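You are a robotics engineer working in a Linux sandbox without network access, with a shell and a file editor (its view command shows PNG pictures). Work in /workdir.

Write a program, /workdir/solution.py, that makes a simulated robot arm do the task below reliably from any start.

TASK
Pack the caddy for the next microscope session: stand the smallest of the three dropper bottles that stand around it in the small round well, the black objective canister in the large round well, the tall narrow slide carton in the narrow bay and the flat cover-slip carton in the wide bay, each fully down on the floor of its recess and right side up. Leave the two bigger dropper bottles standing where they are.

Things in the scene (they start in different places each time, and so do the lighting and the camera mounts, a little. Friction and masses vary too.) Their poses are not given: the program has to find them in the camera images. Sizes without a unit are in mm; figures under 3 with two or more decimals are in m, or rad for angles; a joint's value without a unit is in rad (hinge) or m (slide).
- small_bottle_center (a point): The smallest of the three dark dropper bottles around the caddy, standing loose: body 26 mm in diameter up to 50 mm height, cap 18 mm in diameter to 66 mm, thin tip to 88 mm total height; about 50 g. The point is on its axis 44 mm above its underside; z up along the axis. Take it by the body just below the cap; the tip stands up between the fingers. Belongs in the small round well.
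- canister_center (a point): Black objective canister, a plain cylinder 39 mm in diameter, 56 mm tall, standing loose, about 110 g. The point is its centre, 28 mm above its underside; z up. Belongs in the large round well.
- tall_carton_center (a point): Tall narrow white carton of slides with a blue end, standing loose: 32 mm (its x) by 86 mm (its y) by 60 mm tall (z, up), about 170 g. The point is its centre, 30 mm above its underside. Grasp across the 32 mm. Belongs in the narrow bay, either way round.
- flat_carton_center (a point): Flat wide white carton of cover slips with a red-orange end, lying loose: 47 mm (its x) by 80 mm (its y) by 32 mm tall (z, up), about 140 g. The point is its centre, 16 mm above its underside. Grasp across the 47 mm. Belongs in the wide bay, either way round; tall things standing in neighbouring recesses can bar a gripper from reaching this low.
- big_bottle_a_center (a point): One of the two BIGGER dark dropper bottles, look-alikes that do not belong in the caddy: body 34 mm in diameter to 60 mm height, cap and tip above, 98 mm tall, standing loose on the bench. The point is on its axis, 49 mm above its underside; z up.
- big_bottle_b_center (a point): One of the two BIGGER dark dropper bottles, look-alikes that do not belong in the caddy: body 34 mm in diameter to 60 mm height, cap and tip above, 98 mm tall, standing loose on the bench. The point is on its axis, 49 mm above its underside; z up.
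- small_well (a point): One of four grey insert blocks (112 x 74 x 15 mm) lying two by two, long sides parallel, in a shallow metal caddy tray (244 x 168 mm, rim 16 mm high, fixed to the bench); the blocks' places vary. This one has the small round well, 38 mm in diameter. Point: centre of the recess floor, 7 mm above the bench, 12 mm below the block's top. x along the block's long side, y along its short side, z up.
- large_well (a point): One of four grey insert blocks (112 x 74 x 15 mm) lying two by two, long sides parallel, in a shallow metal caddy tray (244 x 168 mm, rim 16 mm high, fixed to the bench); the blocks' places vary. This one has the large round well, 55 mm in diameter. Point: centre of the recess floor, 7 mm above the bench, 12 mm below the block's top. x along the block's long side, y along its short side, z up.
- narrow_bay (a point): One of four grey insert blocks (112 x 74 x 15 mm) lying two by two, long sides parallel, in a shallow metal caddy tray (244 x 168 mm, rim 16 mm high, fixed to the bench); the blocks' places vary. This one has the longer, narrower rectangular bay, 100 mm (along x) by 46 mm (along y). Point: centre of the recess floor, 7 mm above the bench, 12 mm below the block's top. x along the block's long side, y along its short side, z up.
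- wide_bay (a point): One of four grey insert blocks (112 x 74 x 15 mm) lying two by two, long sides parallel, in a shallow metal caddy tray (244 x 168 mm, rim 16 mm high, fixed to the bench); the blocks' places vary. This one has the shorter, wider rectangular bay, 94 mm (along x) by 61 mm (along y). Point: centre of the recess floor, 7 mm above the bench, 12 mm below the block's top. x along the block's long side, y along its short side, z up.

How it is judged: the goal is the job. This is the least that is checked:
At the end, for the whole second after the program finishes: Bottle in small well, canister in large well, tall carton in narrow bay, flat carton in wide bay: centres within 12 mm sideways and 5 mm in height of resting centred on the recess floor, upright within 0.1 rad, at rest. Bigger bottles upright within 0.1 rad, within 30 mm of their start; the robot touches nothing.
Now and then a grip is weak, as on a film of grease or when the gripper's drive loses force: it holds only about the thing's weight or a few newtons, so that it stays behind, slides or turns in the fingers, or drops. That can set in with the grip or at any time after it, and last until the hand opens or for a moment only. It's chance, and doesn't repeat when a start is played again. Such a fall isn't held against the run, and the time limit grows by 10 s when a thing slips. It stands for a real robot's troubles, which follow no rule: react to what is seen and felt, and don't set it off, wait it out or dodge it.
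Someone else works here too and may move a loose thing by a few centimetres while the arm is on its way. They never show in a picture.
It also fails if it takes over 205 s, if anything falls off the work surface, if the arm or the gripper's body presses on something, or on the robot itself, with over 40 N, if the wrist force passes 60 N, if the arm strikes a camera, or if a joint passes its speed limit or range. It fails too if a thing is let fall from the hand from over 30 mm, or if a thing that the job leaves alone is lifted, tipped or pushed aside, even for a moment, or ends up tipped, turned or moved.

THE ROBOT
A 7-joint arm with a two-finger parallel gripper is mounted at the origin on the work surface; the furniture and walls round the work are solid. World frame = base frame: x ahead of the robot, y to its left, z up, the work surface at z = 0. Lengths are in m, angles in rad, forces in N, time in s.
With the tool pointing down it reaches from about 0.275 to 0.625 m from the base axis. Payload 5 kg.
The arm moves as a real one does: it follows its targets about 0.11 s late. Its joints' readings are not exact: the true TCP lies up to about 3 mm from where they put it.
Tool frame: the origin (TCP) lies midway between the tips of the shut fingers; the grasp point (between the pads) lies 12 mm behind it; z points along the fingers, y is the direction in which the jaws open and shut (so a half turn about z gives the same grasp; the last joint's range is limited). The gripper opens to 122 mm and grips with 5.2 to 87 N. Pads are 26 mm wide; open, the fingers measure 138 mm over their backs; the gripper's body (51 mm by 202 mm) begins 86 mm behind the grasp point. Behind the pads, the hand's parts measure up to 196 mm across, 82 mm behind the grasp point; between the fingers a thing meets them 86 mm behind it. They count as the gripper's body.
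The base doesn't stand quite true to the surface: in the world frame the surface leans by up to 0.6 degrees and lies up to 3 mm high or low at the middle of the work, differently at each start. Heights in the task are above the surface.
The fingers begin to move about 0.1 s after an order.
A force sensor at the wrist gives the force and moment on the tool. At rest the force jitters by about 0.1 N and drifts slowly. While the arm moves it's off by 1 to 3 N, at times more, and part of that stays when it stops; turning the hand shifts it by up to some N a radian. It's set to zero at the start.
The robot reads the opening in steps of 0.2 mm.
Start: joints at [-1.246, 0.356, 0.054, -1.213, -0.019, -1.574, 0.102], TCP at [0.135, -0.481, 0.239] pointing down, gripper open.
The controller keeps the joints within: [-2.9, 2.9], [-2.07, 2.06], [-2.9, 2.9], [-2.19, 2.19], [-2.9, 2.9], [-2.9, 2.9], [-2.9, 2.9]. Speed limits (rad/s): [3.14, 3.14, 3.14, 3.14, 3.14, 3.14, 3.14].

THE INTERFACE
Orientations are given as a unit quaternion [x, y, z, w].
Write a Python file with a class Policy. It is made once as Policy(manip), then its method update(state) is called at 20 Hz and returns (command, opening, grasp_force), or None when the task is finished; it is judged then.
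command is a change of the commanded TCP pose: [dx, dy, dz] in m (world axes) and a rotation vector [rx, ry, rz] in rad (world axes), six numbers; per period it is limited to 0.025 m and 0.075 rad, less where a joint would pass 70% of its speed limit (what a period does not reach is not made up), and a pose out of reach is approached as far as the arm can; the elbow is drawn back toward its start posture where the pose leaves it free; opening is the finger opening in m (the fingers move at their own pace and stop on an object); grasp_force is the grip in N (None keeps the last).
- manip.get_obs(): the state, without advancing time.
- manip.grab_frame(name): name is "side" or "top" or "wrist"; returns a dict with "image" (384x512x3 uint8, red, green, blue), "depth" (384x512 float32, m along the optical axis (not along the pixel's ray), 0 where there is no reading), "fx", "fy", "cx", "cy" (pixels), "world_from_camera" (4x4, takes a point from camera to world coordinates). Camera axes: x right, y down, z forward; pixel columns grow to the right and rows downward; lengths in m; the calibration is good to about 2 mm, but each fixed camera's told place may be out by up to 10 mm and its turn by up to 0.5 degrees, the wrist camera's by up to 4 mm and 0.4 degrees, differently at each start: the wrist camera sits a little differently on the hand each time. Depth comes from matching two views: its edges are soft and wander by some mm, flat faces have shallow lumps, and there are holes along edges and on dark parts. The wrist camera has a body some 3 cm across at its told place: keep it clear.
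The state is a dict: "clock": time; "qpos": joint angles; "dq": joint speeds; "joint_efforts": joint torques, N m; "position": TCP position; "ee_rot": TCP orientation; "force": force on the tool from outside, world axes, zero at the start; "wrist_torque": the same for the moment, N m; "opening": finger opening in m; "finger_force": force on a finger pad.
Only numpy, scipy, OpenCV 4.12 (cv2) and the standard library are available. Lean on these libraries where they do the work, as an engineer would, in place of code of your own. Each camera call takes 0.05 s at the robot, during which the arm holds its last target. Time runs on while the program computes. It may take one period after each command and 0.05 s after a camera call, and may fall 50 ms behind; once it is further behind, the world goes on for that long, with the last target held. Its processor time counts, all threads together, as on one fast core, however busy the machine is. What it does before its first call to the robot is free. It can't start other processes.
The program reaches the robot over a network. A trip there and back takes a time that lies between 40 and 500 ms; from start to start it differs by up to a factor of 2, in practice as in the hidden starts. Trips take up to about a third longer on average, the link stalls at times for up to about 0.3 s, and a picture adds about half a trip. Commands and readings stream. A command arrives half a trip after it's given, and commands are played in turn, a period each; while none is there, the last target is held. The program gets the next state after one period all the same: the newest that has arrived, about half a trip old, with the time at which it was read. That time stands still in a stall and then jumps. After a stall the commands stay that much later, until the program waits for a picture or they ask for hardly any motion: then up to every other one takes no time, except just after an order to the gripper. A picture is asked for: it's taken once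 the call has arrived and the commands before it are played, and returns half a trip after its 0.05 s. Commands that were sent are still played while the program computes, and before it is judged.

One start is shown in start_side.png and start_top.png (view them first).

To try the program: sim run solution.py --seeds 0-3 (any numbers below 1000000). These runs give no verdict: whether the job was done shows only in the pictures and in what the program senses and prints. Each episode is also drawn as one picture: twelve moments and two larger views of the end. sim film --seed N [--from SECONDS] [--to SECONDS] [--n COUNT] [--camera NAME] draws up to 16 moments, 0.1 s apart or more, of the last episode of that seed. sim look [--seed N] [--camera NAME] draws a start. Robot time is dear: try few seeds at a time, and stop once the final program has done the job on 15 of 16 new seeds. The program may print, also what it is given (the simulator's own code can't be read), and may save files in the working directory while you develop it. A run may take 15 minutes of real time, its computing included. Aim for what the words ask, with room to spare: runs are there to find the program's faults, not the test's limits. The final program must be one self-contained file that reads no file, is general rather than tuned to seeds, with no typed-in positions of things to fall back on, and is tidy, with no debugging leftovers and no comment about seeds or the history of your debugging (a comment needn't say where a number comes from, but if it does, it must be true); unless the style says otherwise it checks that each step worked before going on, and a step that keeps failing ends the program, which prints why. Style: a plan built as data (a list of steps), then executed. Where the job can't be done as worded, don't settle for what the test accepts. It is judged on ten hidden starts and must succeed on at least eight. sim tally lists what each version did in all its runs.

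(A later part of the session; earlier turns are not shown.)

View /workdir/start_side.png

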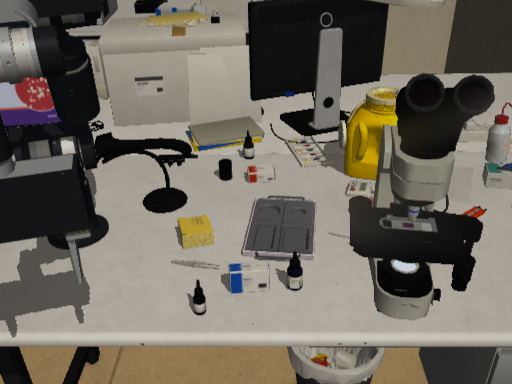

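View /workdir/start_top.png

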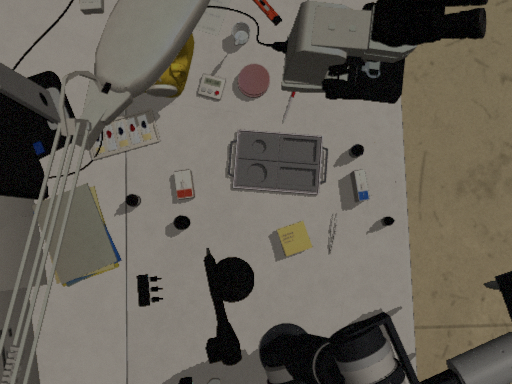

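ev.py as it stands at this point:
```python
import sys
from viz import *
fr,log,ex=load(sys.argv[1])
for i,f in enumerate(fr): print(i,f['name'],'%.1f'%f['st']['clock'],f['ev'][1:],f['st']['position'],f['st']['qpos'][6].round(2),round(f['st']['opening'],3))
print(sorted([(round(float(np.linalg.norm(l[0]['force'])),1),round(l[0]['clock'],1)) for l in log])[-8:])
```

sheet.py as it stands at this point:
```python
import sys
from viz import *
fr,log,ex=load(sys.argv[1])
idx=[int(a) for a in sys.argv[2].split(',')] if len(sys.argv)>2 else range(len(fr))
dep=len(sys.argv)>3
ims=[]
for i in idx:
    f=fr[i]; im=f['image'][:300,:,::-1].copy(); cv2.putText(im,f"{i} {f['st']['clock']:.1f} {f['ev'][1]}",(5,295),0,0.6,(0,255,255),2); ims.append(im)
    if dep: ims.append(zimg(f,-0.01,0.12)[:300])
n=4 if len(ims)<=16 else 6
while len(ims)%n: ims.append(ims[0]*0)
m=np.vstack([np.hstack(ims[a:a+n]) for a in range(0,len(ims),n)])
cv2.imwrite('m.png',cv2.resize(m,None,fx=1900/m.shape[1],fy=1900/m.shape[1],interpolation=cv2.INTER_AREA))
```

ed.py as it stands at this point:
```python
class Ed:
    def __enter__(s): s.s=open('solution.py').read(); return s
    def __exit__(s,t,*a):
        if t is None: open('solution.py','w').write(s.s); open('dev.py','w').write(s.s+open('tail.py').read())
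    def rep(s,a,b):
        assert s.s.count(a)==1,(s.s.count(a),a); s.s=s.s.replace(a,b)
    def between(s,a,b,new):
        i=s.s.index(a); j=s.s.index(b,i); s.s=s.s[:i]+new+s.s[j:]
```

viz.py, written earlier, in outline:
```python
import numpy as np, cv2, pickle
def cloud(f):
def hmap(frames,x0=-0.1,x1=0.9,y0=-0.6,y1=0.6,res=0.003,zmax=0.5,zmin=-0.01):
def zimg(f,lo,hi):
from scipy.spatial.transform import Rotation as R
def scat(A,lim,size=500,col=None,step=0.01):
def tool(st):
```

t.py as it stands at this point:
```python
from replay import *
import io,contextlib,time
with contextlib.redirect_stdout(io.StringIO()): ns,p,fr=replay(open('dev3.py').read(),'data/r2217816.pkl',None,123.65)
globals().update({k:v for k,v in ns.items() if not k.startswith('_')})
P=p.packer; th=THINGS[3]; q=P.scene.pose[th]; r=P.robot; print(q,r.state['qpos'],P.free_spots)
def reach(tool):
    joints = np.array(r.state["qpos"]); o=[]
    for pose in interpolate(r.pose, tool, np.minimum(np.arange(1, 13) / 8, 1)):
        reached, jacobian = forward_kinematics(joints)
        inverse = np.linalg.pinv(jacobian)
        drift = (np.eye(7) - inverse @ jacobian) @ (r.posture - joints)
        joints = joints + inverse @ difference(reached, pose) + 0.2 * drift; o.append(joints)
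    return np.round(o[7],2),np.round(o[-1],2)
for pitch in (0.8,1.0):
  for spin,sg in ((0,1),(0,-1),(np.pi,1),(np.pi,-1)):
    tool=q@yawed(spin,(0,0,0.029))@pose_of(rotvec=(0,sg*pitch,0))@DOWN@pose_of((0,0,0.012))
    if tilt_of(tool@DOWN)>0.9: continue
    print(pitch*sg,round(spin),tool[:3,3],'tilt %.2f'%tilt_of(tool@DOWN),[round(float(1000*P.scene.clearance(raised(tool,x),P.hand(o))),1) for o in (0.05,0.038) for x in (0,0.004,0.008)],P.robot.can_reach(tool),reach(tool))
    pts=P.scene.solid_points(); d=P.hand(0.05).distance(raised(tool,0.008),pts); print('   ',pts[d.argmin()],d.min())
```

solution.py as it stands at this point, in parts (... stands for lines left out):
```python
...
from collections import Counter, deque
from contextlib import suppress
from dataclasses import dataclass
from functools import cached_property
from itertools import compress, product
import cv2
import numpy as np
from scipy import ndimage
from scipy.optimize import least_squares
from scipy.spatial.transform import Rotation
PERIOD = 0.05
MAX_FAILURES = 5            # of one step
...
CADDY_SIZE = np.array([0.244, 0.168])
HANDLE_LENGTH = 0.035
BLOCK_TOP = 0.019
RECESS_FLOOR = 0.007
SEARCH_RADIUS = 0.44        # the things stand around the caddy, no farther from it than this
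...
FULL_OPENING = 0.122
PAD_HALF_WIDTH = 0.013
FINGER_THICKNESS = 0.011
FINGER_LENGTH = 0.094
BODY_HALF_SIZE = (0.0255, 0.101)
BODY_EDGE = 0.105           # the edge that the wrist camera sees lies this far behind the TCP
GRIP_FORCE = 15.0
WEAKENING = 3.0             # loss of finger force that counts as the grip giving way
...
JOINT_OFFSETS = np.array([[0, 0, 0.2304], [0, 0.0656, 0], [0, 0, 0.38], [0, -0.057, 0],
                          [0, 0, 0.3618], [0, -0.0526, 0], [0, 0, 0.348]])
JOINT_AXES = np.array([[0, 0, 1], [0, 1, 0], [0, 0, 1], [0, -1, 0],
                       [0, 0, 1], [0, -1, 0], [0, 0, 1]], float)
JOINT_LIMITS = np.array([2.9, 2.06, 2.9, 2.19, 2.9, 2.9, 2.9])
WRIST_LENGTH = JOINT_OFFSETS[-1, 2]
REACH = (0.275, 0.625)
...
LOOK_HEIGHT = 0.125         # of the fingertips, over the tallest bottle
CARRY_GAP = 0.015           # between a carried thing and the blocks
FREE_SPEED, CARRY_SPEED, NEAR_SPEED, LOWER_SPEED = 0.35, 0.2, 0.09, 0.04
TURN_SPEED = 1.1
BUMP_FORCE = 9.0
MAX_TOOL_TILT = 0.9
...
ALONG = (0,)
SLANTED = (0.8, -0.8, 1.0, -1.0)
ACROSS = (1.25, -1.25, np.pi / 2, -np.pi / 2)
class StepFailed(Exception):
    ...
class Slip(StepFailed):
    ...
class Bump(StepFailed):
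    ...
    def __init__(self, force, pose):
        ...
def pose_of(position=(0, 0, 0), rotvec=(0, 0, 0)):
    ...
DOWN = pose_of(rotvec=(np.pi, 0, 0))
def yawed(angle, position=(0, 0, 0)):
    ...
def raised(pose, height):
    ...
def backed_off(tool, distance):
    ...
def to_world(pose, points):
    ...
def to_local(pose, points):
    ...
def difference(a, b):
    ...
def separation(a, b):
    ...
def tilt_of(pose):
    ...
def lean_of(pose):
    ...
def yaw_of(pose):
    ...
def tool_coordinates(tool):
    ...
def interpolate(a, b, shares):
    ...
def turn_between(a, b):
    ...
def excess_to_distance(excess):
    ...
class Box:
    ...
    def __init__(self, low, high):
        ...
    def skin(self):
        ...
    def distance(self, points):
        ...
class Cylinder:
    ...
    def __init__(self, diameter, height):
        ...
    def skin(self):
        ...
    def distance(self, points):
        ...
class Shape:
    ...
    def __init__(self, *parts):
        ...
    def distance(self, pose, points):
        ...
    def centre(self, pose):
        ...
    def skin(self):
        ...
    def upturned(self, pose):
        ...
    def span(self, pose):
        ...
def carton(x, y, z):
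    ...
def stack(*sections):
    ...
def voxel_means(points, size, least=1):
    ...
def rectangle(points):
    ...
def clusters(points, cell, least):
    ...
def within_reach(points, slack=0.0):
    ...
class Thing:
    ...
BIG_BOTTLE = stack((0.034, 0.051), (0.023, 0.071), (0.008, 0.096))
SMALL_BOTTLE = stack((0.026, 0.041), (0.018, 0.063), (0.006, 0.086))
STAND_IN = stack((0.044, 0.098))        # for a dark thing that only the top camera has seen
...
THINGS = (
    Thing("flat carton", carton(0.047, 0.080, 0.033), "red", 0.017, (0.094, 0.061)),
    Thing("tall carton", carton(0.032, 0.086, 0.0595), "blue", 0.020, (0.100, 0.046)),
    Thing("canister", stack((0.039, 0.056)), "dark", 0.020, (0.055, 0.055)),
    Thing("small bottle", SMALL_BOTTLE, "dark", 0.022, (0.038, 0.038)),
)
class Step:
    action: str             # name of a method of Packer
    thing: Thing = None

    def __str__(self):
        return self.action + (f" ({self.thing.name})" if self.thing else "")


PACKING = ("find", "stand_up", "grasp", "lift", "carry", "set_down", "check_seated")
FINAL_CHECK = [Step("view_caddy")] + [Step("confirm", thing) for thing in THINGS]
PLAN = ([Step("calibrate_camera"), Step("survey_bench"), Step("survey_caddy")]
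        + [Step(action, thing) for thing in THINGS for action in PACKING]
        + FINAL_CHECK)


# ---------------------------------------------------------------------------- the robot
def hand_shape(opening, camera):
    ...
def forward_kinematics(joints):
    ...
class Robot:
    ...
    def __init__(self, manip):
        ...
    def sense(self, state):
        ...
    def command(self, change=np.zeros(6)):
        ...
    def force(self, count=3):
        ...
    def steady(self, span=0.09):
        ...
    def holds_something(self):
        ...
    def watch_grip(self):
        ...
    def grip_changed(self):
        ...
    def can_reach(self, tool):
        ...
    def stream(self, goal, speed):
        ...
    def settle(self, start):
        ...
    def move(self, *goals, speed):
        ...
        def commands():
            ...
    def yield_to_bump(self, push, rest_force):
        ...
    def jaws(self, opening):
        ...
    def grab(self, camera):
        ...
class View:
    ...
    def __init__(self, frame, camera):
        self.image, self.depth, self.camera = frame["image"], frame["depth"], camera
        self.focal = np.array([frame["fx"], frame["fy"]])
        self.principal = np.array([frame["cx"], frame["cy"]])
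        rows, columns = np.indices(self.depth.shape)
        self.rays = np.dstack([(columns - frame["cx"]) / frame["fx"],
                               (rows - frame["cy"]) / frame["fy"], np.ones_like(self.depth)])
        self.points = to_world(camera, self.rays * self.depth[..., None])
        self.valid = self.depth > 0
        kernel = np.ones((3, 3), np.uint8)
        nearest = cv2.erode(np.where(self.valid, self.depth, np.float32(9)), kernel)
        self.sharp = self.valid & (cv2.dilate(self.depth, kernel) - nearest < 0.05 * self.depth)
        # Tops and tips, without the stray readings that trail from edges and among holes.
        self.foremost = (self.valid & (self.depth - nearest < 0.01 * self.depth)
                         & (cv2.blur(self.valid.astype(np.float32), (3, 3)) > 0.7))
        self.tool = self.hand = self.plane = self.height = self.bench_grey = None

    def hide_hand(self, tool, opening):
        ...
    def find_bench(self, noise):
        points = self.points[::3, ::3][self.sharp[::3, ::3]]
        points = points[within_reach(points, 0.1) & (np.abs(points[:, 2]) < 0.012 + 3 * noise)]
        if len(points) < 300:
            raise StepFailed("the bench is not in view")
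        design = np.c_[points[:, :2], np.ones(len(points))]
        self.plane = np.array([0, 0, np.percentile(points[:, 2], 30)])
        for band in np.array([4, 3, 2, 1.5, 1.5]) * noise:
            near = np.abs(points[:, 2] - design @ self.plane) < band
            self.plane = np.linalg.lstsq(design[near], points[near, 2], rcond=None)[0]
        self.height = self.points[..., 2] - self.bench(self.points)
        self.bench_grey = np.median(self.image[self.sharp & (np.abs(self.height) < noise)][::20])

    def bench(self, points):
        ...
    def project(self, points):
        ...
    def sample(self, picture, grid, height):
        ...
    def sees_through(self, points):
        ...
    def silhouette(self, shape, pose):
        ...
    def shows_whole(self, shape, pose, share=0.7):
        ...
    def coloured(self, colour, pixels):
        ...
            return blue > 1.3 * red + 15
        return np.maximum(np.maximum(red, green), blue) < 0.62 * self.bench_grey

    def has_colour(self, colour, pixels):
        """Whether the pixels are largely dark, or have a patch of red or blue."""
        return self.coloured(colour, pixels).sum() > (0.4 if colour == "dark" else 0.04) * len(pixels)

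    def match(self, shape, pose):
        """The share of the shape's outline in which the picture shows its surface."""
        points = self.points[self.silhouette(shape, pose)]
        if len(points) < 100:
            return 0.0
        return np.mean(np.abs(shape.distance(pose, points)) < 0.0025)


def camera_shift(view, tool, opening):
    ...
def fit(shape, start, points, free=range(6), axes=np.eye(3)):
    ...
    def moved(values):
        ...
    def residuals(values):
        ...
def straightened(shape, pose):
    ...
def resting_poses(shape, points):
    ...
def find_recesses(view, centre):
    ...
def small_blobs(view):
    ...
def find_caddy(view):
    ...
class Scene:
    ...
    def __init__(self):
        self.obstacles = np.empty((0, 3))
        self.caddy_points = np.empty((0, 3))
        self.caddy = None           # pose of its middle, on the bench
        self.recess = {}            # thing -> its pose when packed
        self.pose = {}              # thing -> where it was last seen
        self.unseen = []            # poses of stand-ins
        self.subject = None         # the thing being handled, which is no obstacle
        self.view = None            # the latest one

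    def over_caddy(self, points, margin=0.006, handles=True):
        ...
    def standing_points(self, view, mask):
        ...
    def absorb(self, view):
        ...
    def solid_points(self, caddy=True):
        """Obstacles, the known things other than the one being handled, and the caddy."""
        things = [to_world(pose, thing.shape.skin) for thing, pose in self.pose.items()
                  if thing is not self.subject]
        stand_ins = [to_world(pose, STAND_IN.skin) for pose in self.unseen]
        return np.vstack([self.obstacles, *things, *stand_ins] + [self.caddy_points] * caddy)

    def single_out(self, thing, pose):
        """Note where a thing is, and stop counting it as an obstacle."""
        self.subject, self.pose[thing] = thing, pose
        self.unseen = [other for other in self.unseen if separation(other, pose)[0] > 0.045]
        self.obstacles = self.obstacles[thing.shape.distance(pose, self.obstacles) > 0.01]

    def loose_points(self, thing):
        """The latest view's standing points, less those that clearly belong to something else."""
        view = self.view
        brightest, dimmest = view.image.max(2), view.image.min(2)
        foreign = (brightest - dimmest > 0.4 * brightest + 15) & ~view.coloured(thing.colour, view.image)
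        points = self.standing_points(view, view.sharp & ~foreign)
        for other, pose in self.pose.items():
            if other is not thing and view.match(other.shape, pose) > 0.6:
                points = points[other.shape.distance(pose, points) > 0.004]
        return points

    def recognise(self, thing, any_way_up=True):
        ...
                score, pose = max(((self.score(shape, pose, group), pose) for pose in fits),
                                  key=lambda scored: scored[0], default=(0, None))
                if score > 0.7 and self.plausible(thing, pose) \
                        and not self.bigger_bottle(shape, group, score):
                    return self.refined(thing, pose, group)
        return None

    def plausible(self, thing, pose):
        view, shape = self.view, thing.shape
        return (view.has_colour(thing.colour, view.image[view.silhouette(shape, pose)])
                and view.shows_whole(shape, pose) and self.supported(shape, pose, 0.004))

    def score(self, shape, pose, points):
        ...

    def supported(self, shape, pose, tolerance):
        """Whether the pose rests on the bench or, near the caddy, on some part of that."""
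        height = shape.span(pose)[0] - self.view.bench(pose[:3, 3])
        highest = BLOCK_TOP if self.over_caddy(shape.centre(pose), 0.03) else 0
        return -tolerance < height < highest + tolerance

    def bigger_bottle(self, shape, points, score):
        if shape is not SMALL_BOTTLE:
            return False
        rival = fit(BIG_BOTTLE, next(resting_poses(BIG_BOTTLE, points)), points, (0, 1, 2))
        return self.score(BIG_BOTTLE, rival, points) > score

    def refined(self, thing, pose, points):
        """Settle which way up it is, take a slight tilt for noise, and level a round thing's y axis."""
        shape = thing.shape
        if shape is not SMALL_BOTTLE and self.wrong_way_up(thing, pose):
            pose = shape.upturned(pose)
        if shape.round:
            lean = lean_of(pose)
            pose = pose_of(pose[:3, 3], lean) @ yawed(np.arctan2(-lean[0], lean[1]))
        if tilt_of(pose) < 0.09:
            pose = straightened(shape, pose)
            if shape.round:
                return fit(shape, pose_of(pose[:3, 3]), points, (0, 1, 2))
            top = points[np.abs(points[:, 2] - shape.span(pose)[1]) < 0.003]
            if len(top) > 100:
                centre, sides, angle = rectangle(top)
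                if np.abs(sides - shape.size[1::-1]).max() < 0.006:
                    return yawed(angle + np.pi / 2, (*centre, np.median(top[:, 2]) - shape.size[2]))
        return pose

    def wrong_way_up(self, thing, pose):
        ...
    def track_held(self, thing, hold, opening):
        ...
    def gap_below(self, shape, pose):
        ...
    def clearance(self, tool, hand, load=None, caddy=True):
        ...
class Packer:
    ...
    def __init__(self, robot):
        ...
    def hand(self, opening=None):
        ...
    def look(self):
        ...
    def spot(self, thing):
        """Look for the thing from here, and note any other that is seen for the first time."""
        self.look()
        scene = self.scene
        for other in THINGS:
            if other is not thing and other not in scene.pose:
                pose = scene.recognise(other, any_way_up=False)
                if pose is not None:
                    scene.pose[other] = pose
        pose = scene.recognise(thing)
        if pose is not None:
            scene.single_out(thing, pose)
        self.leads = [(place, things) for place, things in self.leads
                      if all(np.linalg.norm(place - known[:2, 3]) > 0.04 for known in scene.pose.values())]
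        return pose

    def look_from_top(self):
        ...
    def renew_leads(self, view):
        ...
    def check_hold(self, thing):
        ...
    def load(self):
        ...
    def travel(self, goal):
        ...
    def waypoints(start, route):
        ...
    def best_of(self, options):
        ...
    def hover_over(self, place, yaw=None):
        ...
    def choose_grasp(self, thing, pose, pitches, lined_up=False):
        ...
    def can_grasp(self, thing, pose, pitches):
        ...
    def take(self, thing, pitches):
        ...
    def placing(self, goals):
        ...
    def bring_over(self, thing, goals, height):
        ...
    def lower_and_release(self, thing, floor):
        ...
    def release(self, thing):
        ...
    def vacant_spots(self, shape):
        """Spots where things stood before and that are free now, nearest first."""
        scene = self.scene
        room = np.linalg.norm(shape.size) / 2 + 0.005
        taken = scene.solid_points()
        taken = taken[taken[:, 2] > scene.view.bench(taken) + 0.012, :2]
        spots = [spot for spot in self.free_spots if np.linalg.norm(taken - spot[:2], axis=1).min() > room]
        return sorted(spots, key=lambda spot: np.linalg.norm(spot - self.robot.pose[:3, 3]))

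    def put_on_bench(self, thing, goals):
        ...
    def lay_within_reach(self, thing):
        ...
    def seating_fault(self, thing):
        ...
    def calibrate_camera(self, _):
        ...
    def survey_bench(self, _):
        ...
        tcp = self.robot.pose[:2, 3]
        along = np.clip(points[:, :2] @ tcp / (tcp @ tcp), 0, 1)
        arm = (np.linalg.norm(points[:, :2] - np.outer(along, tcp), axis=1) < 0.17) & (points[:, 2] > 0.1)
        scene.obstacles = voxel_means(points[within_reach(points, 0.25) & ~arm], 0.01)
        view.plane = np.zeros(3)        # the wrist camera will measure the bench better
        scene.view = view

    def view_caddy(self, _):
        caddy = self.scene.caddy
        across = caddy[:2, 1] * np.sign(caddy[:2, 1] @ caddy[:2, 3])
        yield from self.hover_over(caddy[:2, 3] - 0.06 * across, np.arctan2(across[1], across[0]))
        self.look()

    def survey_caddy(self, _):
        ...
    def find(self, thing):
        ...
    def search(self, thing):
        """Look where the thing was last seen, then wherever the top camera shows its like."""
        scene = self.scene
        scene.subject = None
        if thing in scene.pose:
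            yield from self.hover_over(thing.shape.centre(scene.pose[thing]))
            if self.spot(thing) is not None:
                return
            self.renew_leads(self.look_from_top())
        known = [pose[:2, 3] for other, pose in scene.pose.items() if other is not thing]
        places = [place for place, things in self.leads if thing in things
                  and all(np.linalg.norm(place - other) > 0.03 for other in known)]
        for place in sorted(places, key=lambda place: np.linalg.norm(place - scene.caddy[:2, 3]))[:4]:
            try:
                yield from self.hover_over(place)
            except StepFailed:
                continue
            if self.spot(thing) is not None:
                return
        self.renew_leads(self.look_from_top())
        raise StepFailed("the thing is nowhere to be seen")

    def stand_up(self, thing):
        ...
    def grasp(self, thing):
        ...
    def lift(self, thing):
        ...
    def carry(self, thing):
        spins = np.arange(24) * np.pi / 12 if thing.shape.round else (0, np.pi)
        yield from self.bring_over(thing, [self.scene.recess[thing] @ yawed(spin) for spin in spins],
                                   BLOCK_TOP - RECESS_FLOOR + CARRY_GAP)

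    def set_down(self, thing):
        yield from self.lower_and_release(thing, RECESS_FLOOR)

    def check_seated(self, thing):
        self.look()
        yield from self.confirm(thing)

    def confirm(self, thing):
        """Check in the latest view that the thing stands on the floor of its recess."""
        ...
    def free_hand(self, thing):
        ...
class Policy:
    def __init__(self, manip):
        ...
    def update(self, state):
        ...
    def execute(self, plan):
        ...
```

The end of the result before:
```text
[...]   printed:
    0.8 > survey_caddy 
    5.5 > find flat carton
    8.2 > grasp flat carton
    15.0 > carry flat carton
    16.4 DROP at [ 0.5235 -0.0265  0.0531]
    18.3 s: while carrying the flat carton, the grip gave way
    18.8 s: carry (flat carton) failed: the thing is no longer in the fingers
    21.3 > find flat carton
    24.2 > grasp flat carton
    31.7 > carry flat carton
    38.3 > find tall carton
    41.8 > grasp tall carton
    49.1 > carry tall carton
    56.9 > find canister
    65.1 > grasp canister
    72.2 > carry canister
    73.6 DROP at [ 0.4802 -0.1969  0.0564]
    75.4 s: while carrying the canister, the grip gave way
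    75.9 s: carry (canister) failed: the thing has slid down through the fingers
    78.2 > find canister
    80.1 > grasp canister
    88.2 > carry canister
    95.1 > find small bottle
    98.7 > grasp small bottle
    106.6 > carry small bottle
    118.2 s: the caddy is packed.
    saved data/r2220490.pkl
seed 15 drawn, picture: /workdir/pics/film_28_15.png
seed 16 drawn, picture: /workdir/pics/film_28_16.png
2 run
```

```bash
cd /workdir; python3 ev.py data/r2219584.pkl | sed -n 33,48p; python3 sheet.py data/r2219584.pkl 34,35,36,37,38,39,40,41 d
```

View /workdir/m.png

```text
32 wrist 92.1 ('lift', 'small bottle') [ 0.3379 -0.2769  0.0572] -0.09 0.024
33 wrist 96.1 ('carry', 'small bottle') [ 0.4162 -0.0619  0.1072] 0.56 0.018
34 wrist 96.5 ('carry', 'small bottle') [ 0.4161 -0.0618  0.1072] 0.56 0.018
35 wrist 101.3 ('find', 'small bottle') [ 0.3961 -0.0595  0.1242] 0.03 0.122
36 top 101.7 ('find', 'small bottle') [ 0.3972 -0.0595  0.1249] 0.03 0.122
37 wrist 104.8 ('find', 'small bottle') [ 0.5399 -0.1867  0.124 ] -0.07 0.122
38 wrist 109.3 ('find', 'small bottle') [0.4082 0.4203 0.126 ] 0.55 0.122
39 top 109.8 ('find', 'small bottle') [0.4078 0.4208 0.126 ] 0.55 0.122
40 wrist 115.4 ('find', 'small bottle') [ 0.3974 -0.0595  0.125 ] -0.01 0.122
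41 top 115.9 ('find', 'small bottle') [ 0.3975 -0.0595  0.125 ] -0.01 0.122
42 wrist 119.2 ('find', 'small bottle') [ 0.5392 -0.1873  0.1248] -0.1 0.122
43 wrist 123.8 ('find', 'small bottle') [0.4121 0.4188 0.1252] 0.54 0.122
44 top 124.3 ('find', 'small bottle') [0.4097 0.4217 0.1251] 0.54 0.122
45 wrist 129.9 ('find', 'small bottle') [ 0.3974 -0.0595  0.1251] -0.01 0.122
46 top 130.3 ('find', 'small bottle') [ 0.3974 -0.0595  0.1252] -0.01 0.122
47 wrist 133.7 ('find', 'small bottle') [ 0.5403 -0.1873  0.1248] -0.1 0.122
```

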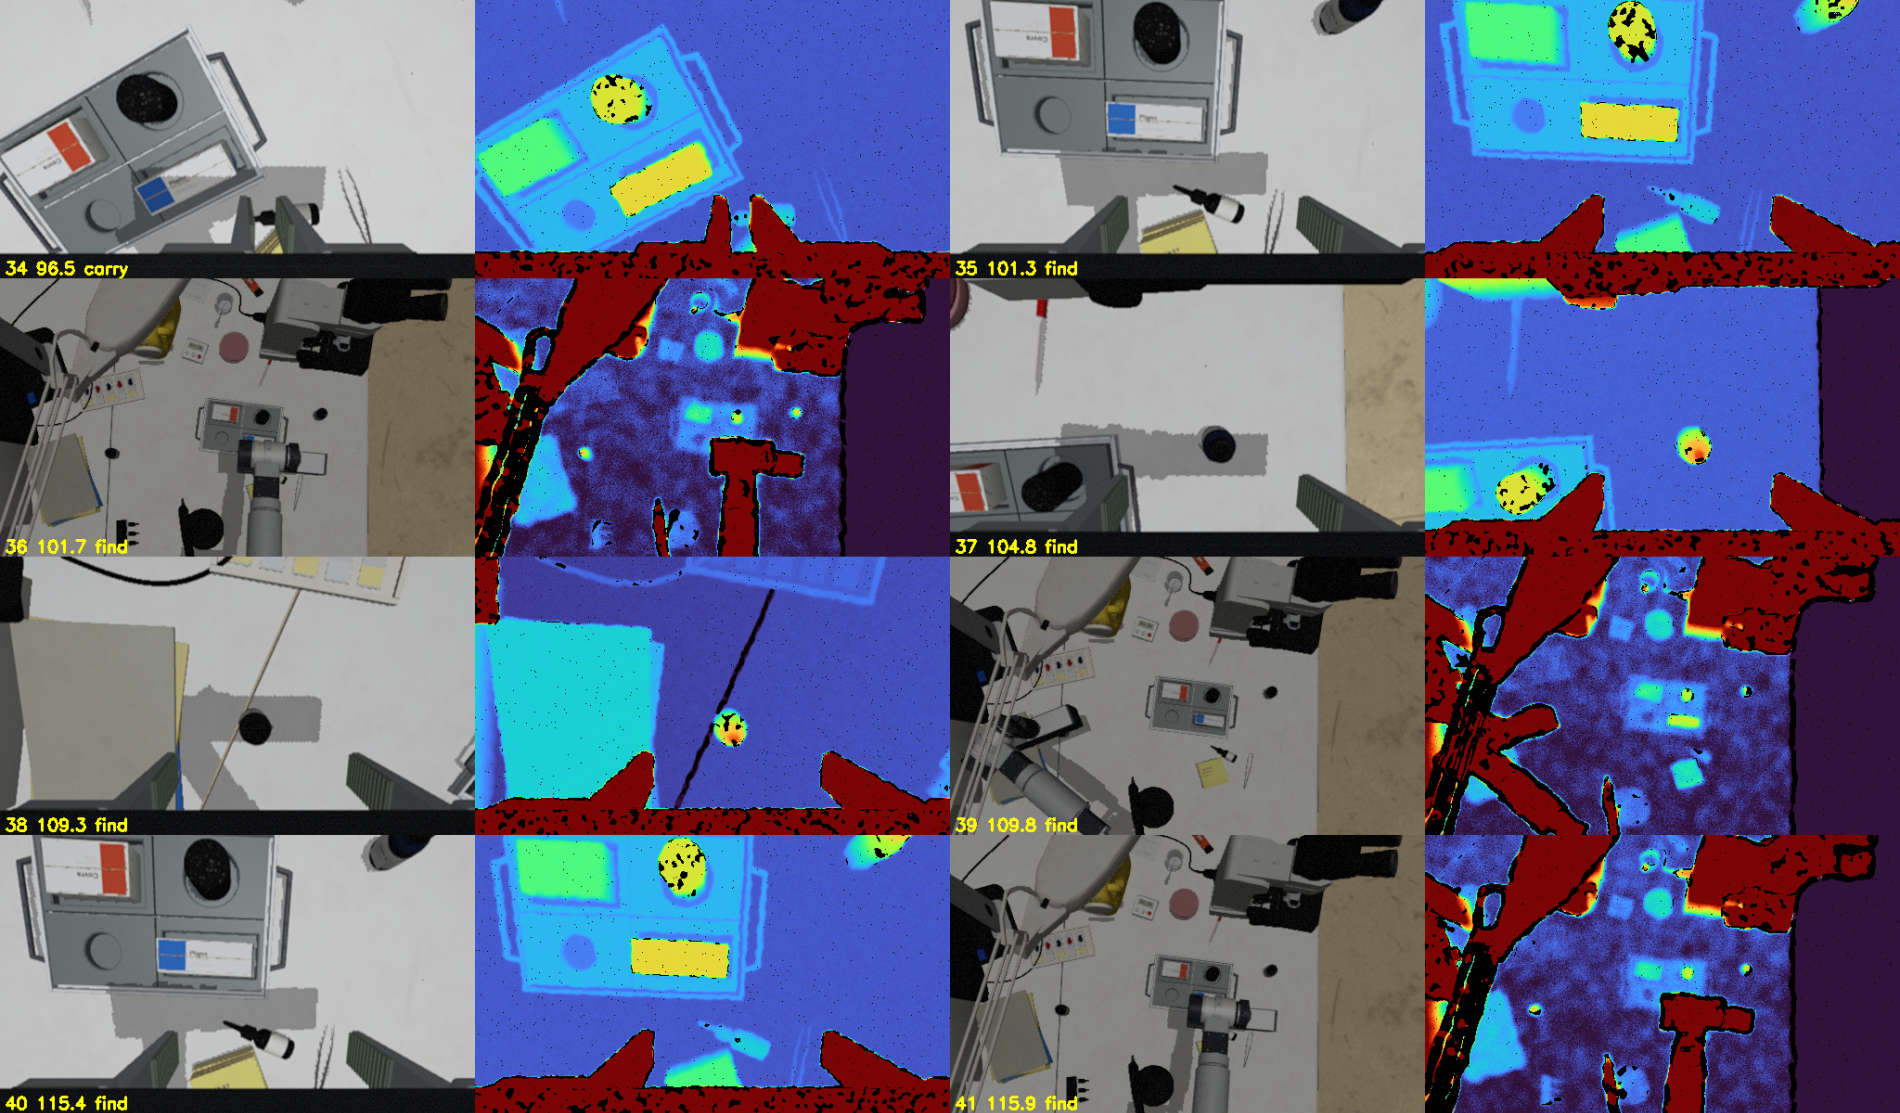

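```bash
cd /workdir; python3 - <<'E'
from ed import Ed
with Ed() as e:
    e.between('    def loose_points','    def plausible','''    def loose_points(self, thing, mask=True):
        """The latest view's standing points, less those of the other known things."""
        view = self.view
        points = self.standing_points(view, view.sharp & mask)
        for other, pose in self.pose.items():
            if other is not thing and view.match(other.shape, pose) > 0.6:
                points = points[other.shape.distance(pose, points) > 0.004]
        return points

    def small_groups(self, points, shape):
        """The clusters of the points that are small enough to be the shape."""
        points = points[within_reach(points, 0.08)]
        groups = [points[group] for group in clusters(points, 0.004, 120)]
        return [group for group in groups if np.max(group[:, 2] - self.view.bench(group)) < 0.125
                and rectangle(group)[1][0] < np.linalg.norm(shape.size) + 0.015]

    def recognise(self, thing, thorough=True):
        """The thing's pose in the latest view, or None.

        A thorough search also tries it fallen over, and touching something of another colour.
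        """
        groups = self.small_groups(self.loose_points(thing), thing.shape)
        pose = self.fit_among(thing, groups, slice(0, 1))
        if pose is None and thorough:
            points = self.loose_points(thing, ~self.view.foreign(thing.colour))
            pose = self.fit_among(thing, self.small_groups(points, thing.shape), slice(None))
        return pose

    def fit_among(self, thing, groups, guesses):
        """Fit the thing to the first group it accounts for, from a slice of the resting poses."""
        shape = thing.shape
        if thing in self.pose:
            groups = sorted(groups, key=lambda group: np.linalg.norm(group.mean(0) - self.pose[thing][:3, 3]))
        for group in groups:
            fits = [fit(shape, start, group) for start in list(resting_poses(shape, group))[guesses]
                    if self.supported(shape, start, 0.012)]
            score, pose = max(((self.score(shape, pose, group), pose) for pose in fits),
                              key=lambda scored: scored[0], default=(0, None))
            if score > 0.7 and self.plausible(thing, pose):
                if shape is not SMALL_BOTTLE or score > self.standing_fit(BIG_BOTTLE, group)[0]:
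                    return self.refined(thing, pose, group)
        return None

    def standing_fit(self, shape, points):
        """Score and pose of a round shape that stands on the bench where the points are."""
        place = next(resting_poses(shape, points))[:2, 3]
        pose = fit(shape, pose_of((*place, self.view.bench(place))), points, (0, 1))
        return self.score(shape, pose, points), pose

    def note_big_bottles(self):
        for group in self.small_groups(self.loose_points(None), BIG_BOTTLE):
            if any(np.linalg.norm(group.mean(0)[:2] - pose[:2, 3]) < 0.03 for pose in self.big_bottles):
                continue
            score, pose = self.standing_fit(BIG_BOTTLE, group)
            if score > 0.7 and self.view.shows_whole(BIG_BOTTLE, pose, 0.9):
                self.big_bottles.append(pose)

''')
    e.between('    def bigger_bottle','    def refined','')
    e.rep('''    def match(self''','''    def foreign(self, colour):
        """Mask of the patches that are neither grey nor of the given colour, with a margin."""
        balanced = self.image * (self.bench_grey / self.bench_colour)
        tinted = np.ptp(balanced, axis=2) > 0.2 * balanced.max(2) + 10
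        patches = (tinted & ~self.coloured(colour, self.image)).astype(np.uint8)
        return cv2.dilate(cv2.morphologyEx(patches, cv2.MORPH_OPEN, np.ones((5, 5))), np.ones((9, 9))) > 0

    def match(self''')
    e.rep('''        self.bench_grey = np.median(self.image[self.sharp & (np.abs(self.height) < noise)][::20])
''','''        self.bench_colour = np.median(self.image[self.sharp & (np.abs(self.height) < noise)][::20], axis=0)
        self.bench_grey = self.bench_colour.mean()
''')
    e.rep('self.height = self.bench_grey = None','self.height = self.bench_colour = self.bench_grey = None')
    e.rep('''        self.unseen = []  ''','''        self.big_bottles = []       # their poses
        self.unseen = []  ''')
    e.rep('''        return np.vstack([self.obstacles, *things, *stand_ins]''','''        bottles = [to_world(pose, BIG_BOTTLE.skin) for pose in self.big_bottles]
        return np.vstack([self.obstacles, *things, *stand_ins, *bottles]''')
    e.rep('any_way_up=False','thorough=False')
    e.rep('''        scene = self.scene
        for other in THINGS:''','''        scene = self.scene
        scene.note_big_bottles()
        for other in THINGS:''')
    e.between('        known = [pose[:2, 3] for other','            try:\n                yield from self.hover_over(place)','''        places = [place for place, things in self.leads if thing in things]
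        for place in sorted(places, key=lambda place: np.linalg.norm(place - scene.caddy[:2, 3])):
            known = scene.big_bottles + [pose for other, pose in scene.pose.items() if other is not thing]
            if any(np.linalg.norm(place - pose[:2, 3]) < 0.03 for pose in known):
                continue
''')
    e.rep('''        if thing in scene.pose:
            yield from self.hover_over(thing.shape.centre(scene.pose[thing]))
            if self.spot(thing) is not None:
                return
            self.renew_leads(self.look_from_top())
''','''        if thing in scene.pose:
            last = thing.shape.centre(scene.pose[thing])[:2]
            for place in (last, last * (1 - 0.07 / np.linalg.norm(last))):      # and behind the hand
                yield from self.hover_over(place)
                if self.spot(thing) is not None:
                    return
            self.renew_leads(self.look_from_top())
''')
    e.rep('''        self.renew_leads(self.look_from_top())
        raise StepFailed("the thing is nowhere''','''        with suppress(StepFailed):
            yield from self.view_caddy(None)        # uncovers the bench to either side
        self.renew_leads(self.look_from_top())
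        scene.pose.pop(thing, None)
        raise StepFailed("the thing is nowhere''')
E
cat > t.py <<'E'
from solution import *
from viz import load
import glob,time
np.set_printoptions(precision=3,suppress=True,linewidth=200)
class M:
    def get_obs(s): return s.f['st']
    def grab_frame(s,n): return s.f
for path in sorted(glob.glob('data/r*.pkl')):
  fr,log,ex=load(path)
  m=M(); m.f=fr[0]; r=Robot(m); p=Packer(r); list(p.calibrate_camera(None)); m.f=fr[1]; list(p.survey_bench(None))
  m.f=fr[2]; p.view_caddy=lambda _:iter(()); p.look(); list(p.survey_caddy(None)); out=[]; sc=[]; t=time.time(); n=0
  for i,f in enumerate(fr[3:],3):
    if f['name']!='wrist' or f['st']['finger_force']>0.5 or f['ev'][1] not in ('find','check_seated','view_caddy'): continue
    m.f=f; n+=1
    for th in [t for t in THINGS if f['ev'][2] in (t.name,None)]:
        q=p.spot(th)
        if q is None: out.append((i,f['ev'][1][0],th.name[0]))
    for g in p.scene.small_groups(p.scene.loose_points(None),BIG_BOTTLE):
        b,q=p.scene.standing_fit(BIG_BOTTLE,g); s,_=p.scene.standing_fit(SMALL_BOTTLE,g)
        if max(b,s)>0.4 and p.scene.view.shows_whole(BIG_BOTTLE,q,0.9): sc.append((round(float(b),2),round(float(s),2)))
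  print(path[5:13],[b[:2,3].round(2).tolist() for b in p.scene.big_bottles],out,sc)
E
OMP_NUM_THREADS=1 python3 t.py
```

```text
r2212420 [[0.47, 0.41]] [] [(0.95, 0.54)]
r2212764 [[0.56, -0.2], [0.46, 0.4]] [(16, 'f', 'c'), (23, 'f', 's')] [(0.97, 0.47), (0.97, 0.61), (0.95, 0.56), (0.97, 0.51), (0.97, 0.48)]
r2213557 [[0.43, 0.41]] [] [(0.97, 0.58), (0.95, 0.5), (0.96, 0.55)]
r2213722 [[0.43, 0.42], [0.55, -0.21]] [(28, 'f', 's'), (29, 'f', 's'), (30, 'f', 's'), (32, 'f', 's')] [(0.96, 0.54), (0.96, 0.45), (0.96, 0.53), (0.96, 0.54), (0.94, 0.41), (0.92, 0.43), (0.96, 0.48)]
r2216091 [[0.47, 0.4], [0.37, 0.26]] [(16, 'f', 'c'), (17, 'f', 'c')] [(0.94, 0.54), (0.96, 0.49), (0.94, 0.46)]
r2217388 [[0.42, 0.43]] [] [(0.95, 0.53), (0.93, 0.5)]
r2217702 [[0.46, 0.42], [0.35, 0.28]] [(31, 'f', 'c'), (32, 'f', 'c')] [(0.96, 0.52), (0.96, 0.48)]
r2217816 [[0.42, 0.43], [0.56, -0.2]] [(21, 'f', 'c'), (28, 'f', 's')] [(0.96, 0.56), (0.94, 0.44), (0.96, 0.46), (0.96, 0.56), (0.95, 0.47)]
r2219584 [[0.42, 0.43], [0.56, -0.2]] [(21, 'f', 'c'), (28, 'f', 's'), (35, 'f', 's'), (37, 'f', 's'), (38, 'f', 's'), (40, 'f', 's'), (42, 'f', 's'), (43, 'f', 's'), (45, 'f', 's'), (47, 'f', 's'), (48, 'f', 's'), (50, 'f', 's'), (52, 'f', 's'), (53, 'f', 's'), (55, 'f', 's'), (57, 'f', 's'), (58, 'f', 's')] [(0.96, 0.51), (0.95, 0.58), (0.97, 0.58), (0.97, 0.39), (0.95, 0.6), (0.98, 0.45), (0.97, 0.49), (0.92, 0.5), (0.95, 0.49), (0.97, 0.59), (0.97, 0.46), (0.93, 0.52), (0.96, 0.46), (0.94, 0.49), (0.95, 0.46), (0.95, 0.49)]
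r2220490 [[0.45, 0.42], [0.36, 0.27]] [(21, 'f', 'c')] [(0.98, 0.57), (0.96, 0.45)]
r2220714 [[0.55, -0.2], [0.46, 0.4]] [(26, 'f', 'c'), (27, 'f', 'c')] [(0.95, 0.46), (0.96, 0.46), (0.97, 0.54), (0.97, 0.49), (0.96, 0.49)]
```

```bash
cd /workdir; sed -i 's/if score > 0.7 and self.view.shows_whole(BIG/if score > 0.8 and self.view.shows_whole(BIG/' solution.py; cat > t2.py <<'E'
exec(open('t.py').read().split('for path')[0])
fr,log,ex=load('data/r2219584.pkl')
m=M(); m.f=fr[0]; r=Robot(m); p=Packer(r); list(p.calibrate_camera(None)); m.f=fr[1]; list(p.survey_bench(None))
m.f=fr[2]; p.view_caddy=lambda _:iter(()); p.look(); list(p.survey_caddy(None))
th=THINGS[3]; S=p.scene
for i in (35,40):
  m.f=fr[i]; p.look(); v=S.view
  for g in S.small_groups(S.loose_points(th,~v.foreign('dark')),th.shape):
    print(i,len(g),g.mean(0),rectangle(g)[1])
    if g.mean(0)[0]<0.42:
      for st in resting_poses(th.shape,g):
        q=fit(th.shape,st,g); px=v.image[v.silhouette(th.shape,q)]
        print('   ',S.supported(th.shape,st,0.012),q[:3,2],'score %.2f match %.2f dark %.2f'%(S.score(th.shape,q,g),v.match(th.shape,q),v.coloured('dark',px).mean()),v.shows_whole(th.shape,q),th.shape.span(q)[0]-v.bench(q[:3,3]))
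E
python3 t2.py
```

```text
35 2244 [ 0.461 -0.03   0.068] [0.056 0.036]
35 1560 [ 0.537 -0.026  0.063] [0.041 0.036]
35 3874 [0.551 0.096 0.04 ] [0.09  0.052]
35 1431 [ 0.545 -0.194  0.038] [0.035 0.023]
40 2269 [ 0.461 -0.03   0.068] [0.062 0.034]
40 1898 [ 0.537 -0.026  0.063] [0.041 0.038]
40 3856 [0.551 0.096 0.04 ] [0.09  0.052]
40 1555 [ 0.545 -0.194  0.04 ] [0.033 0.022]
```

```bash
cd /workdir; cat >> t2.py <<'E'
  pts=S.loose_points(th,~v.foreign('dark'))
  for g in clusters(pts,0.004,30): print('  all',len(g),pts[g].mean(0),rectangle(pts[g])[1],(pts[g][:,2]-v.bench(pts[g])).max())
  im=v.image[...,::-1].copy(); k=v.sharp&(v.height>0.007)&~v.foreign('dark'); im2=im.copy(); im2[k]=(0,0,255)
  cv2.imwrite('m.png',cv2.resize(np.hstack([im[170:290,170:330],im2[170:290,170:330]]),None,fx=5,fy=5,interpolation=0))
E
python3 t2.py | tail -9
```

View /workdir/m.png

```text
40 2269 [ 0.461 -0.03   0.068] [0.062 0.034]
40 1898 [ 0.537 -0.026  0.063] [0.041 0.038]
40 3856 [0.551 0.096 0.04 ] [0.09  0.052]
40 1555 [ 0.545 -0.194  0.04 ] [0.033 0.022]
  all 1547 [ 0.362 -0.059  0.02 ] [0.13  0.055] 0.02631837649525313
  all 2269 [ 0.461 -0.03   0.068] [0.062 0.034] 0.06888839254563518
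  all 1898 [ 0.537 -0.026  0.063] [0.041 0.038] 0.06543376988423419
  all 3856 [0.551 0.096 0.04 ] [0.09  0.052] 0.042981408199144366
  all 1555 [ 0.545 -0.194  0.04 ] [0.033 0.022] 0.0718845255139026
```

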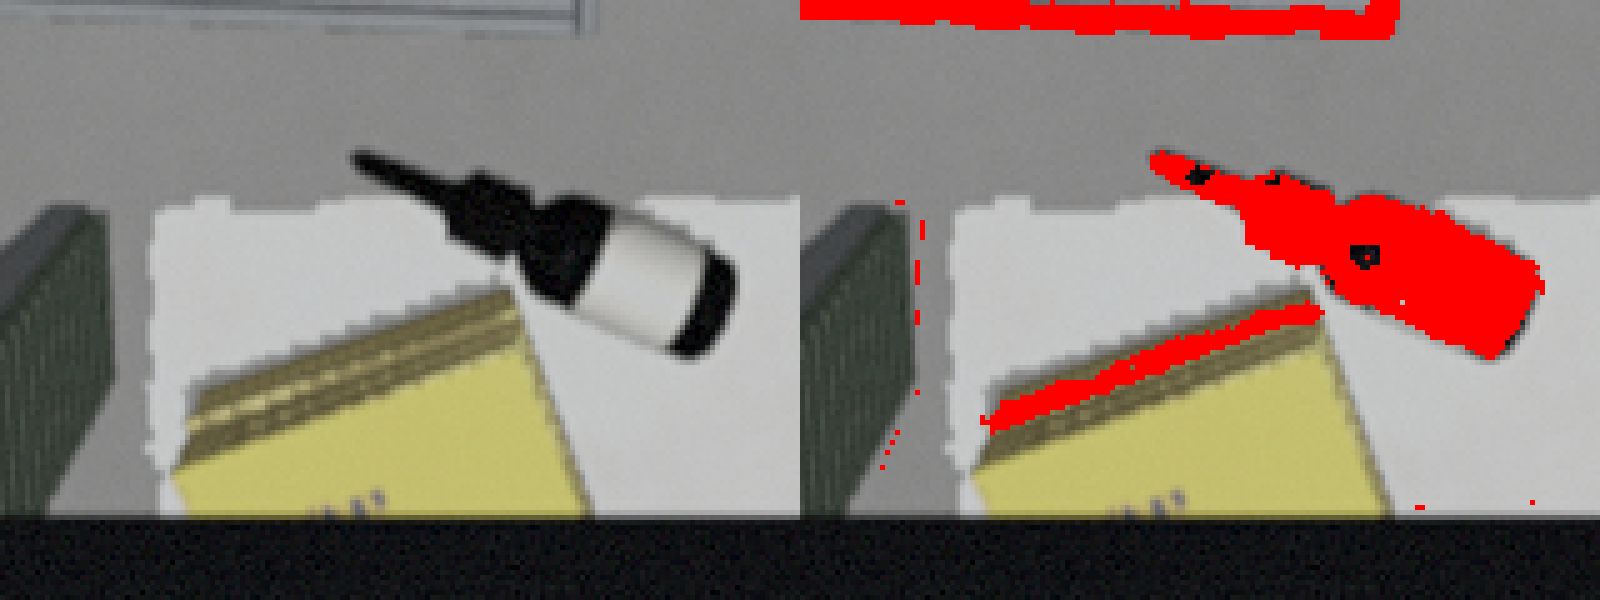

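```bash
cd /workdir; python3 - <<'E'
from ed import Ed
with Ed() as e:
    e.rep('''        patches = (tinted & ~self.coloured(colour, self.image)).astype(np.uint8)
        return cv2.dilate(cv2.morphologyEx(patches, cv2.MORPH_OPEN, np.ones((5, 5))), np.ones((9, 9))) > 0
''','''        if colour != "dark":
            tinted &= ~self.coloured(colour, self.image)
        patches = cv2.morphologyEx(tinted.astype(np.uint8), cv2.MORPH_OPEN, np.ones((5, 5)))
        return cv2.dilate(patches, np.ones((9, 9))) > 0
''')
    e.rep('(0.4 if colour == "dark"','(0.3 if colour == "dark"')
E
python3 t2.py | head -14; OMP_NUM_THREADS=1 python3 t.py | cut -d'[' -f1-6 | cut -c1-230
```

```text
35 1207 [ 0.366 -0.07   0.021] [0.088 0.026]
    False [-0.444 -0.82   0.361] score 0.46 match 0.60 dark 0.57 True -0.015210602824650211
    True [ 0.466  0.885 -0.02 ] score 0.99 match 0.99 dark 0.59 True -0.002148955429839095
    True [-0.422 -0.839  0.343] score 0.45 match 0.59 dark 0.59 True -0.014625113760992885
    False [ 0.468  0.884 -0.019] score 0.99 match 0.99 dark 0.59 True -0.0020304082139141174
    False [-0.444 -0.82   0.361] score 0.46 match 0.60 dark 0.57 True -0.015265150323095902
35 2244 [ 0.461 -0.03   0.068] [0.056 0.036]
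35 1560 [ 0.537 -0.026  0.063] [0.041 0.036]
35 3874 [0.551 0.096 0.04 ] [0.09  0.052]
35 1431 [ 0.545 -0.194  0.038] [0.035 0.023]
  all 1207 [ 0.366 -0.07   0.021] [0.088 0.026] 0.026631827476500374
  all 2244 [ 0.461 -0.03   0.068] [0.056 0.036] 0.06894616139108463
  all 1560 [ 0.537 -0.026  0.063] [0.041 0.036] 0.06522952541032292
  all 3874 [0.551 0.096 0.04 ] [0.09  0.052] 0.04276683632943771
r2212420 [[0.47, 0.41]] [] [(0.95, 0.54)]
r2212764 [[0.56, -0.2], [0.46, 0.4]] [(16, 'f', 'c'), (23, 'f', 's')] [(0.97, 0.47), (0.97, 0.61), (0.95, 0.56), (0.97, 0.51), (0.97, 0.48)]
r2213557 [[0.43, 0.41]] [] [(0.97, 0.58), (0.95, 0.5), (0.96, 0.55)]
r2213722 [[0.43, 0.42], [0.55, -0.21]] [(28, 'f', 's'), (29, 'f', 's'), (30, 'f', 's'), (32, 'f', 's')] [(0.96, 0.54), (0.96, 0.45), (0.96, 0.53), (0.96, 0.54), (0.94, 0.41), (0.92, 0.43), (0.96, 0.48)]
r2216091 [[0.47, 0.4], [0.37, 0.26]] [(16, 'f', 'c'), (17, 'f', 'c')] [(0.94, 0.54), (0.96, 0.49), (0.94, 0.46)]
r2217388 [[0.42, 0.43]] [] [(0.95, 0.53), (0.93, 0.5)]
r2217702 [[0.46, 0.42], [0.35, 0.28]] [(31, 'f', 'c'), (32, 'f', 'c')] [(0.96, 0.52), (0.96, 0.48)]
r2217816 [[0.42, 0.43], [0.56, -0.2]] [(21, 'f', 'c'), (28, 'f', 's')] [(0.96, 0.56), (0.94, 0.44), (0.96, 0.46), (0.96, 0.56), (0.95, 0.47)]
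r2219584 [[0.42, 0.43], [0.56, -0.2]] [(21, 'f', 'c'), (28, 'f', 's'), (37, 'f', 's'), (38, 'f', 's'), (42, 'f', 's'), (43, 'f', 's'), (47, 'f', 's'), (48, 'f', 's'), (52, 'f', 's'), (53, 'f', 's'), (57, 'f', 's'), (58, 'f', 's')]
r2220490 [[0.45, 0.42], [0.36, 0.27]] [(21, 'f', 'c')] [(0.98, 0.57), (0.96, 0.45)]
r2220714 [[0.55, -0.2], [0.46, 0.4]] [(26, 'f', 'c'), (27, 'f', 'c')] [(0.95, 0.46), (0.96, 0.46), (0.97, 0.54), (0.97, 0.49), (0.96, 0.49)]
```

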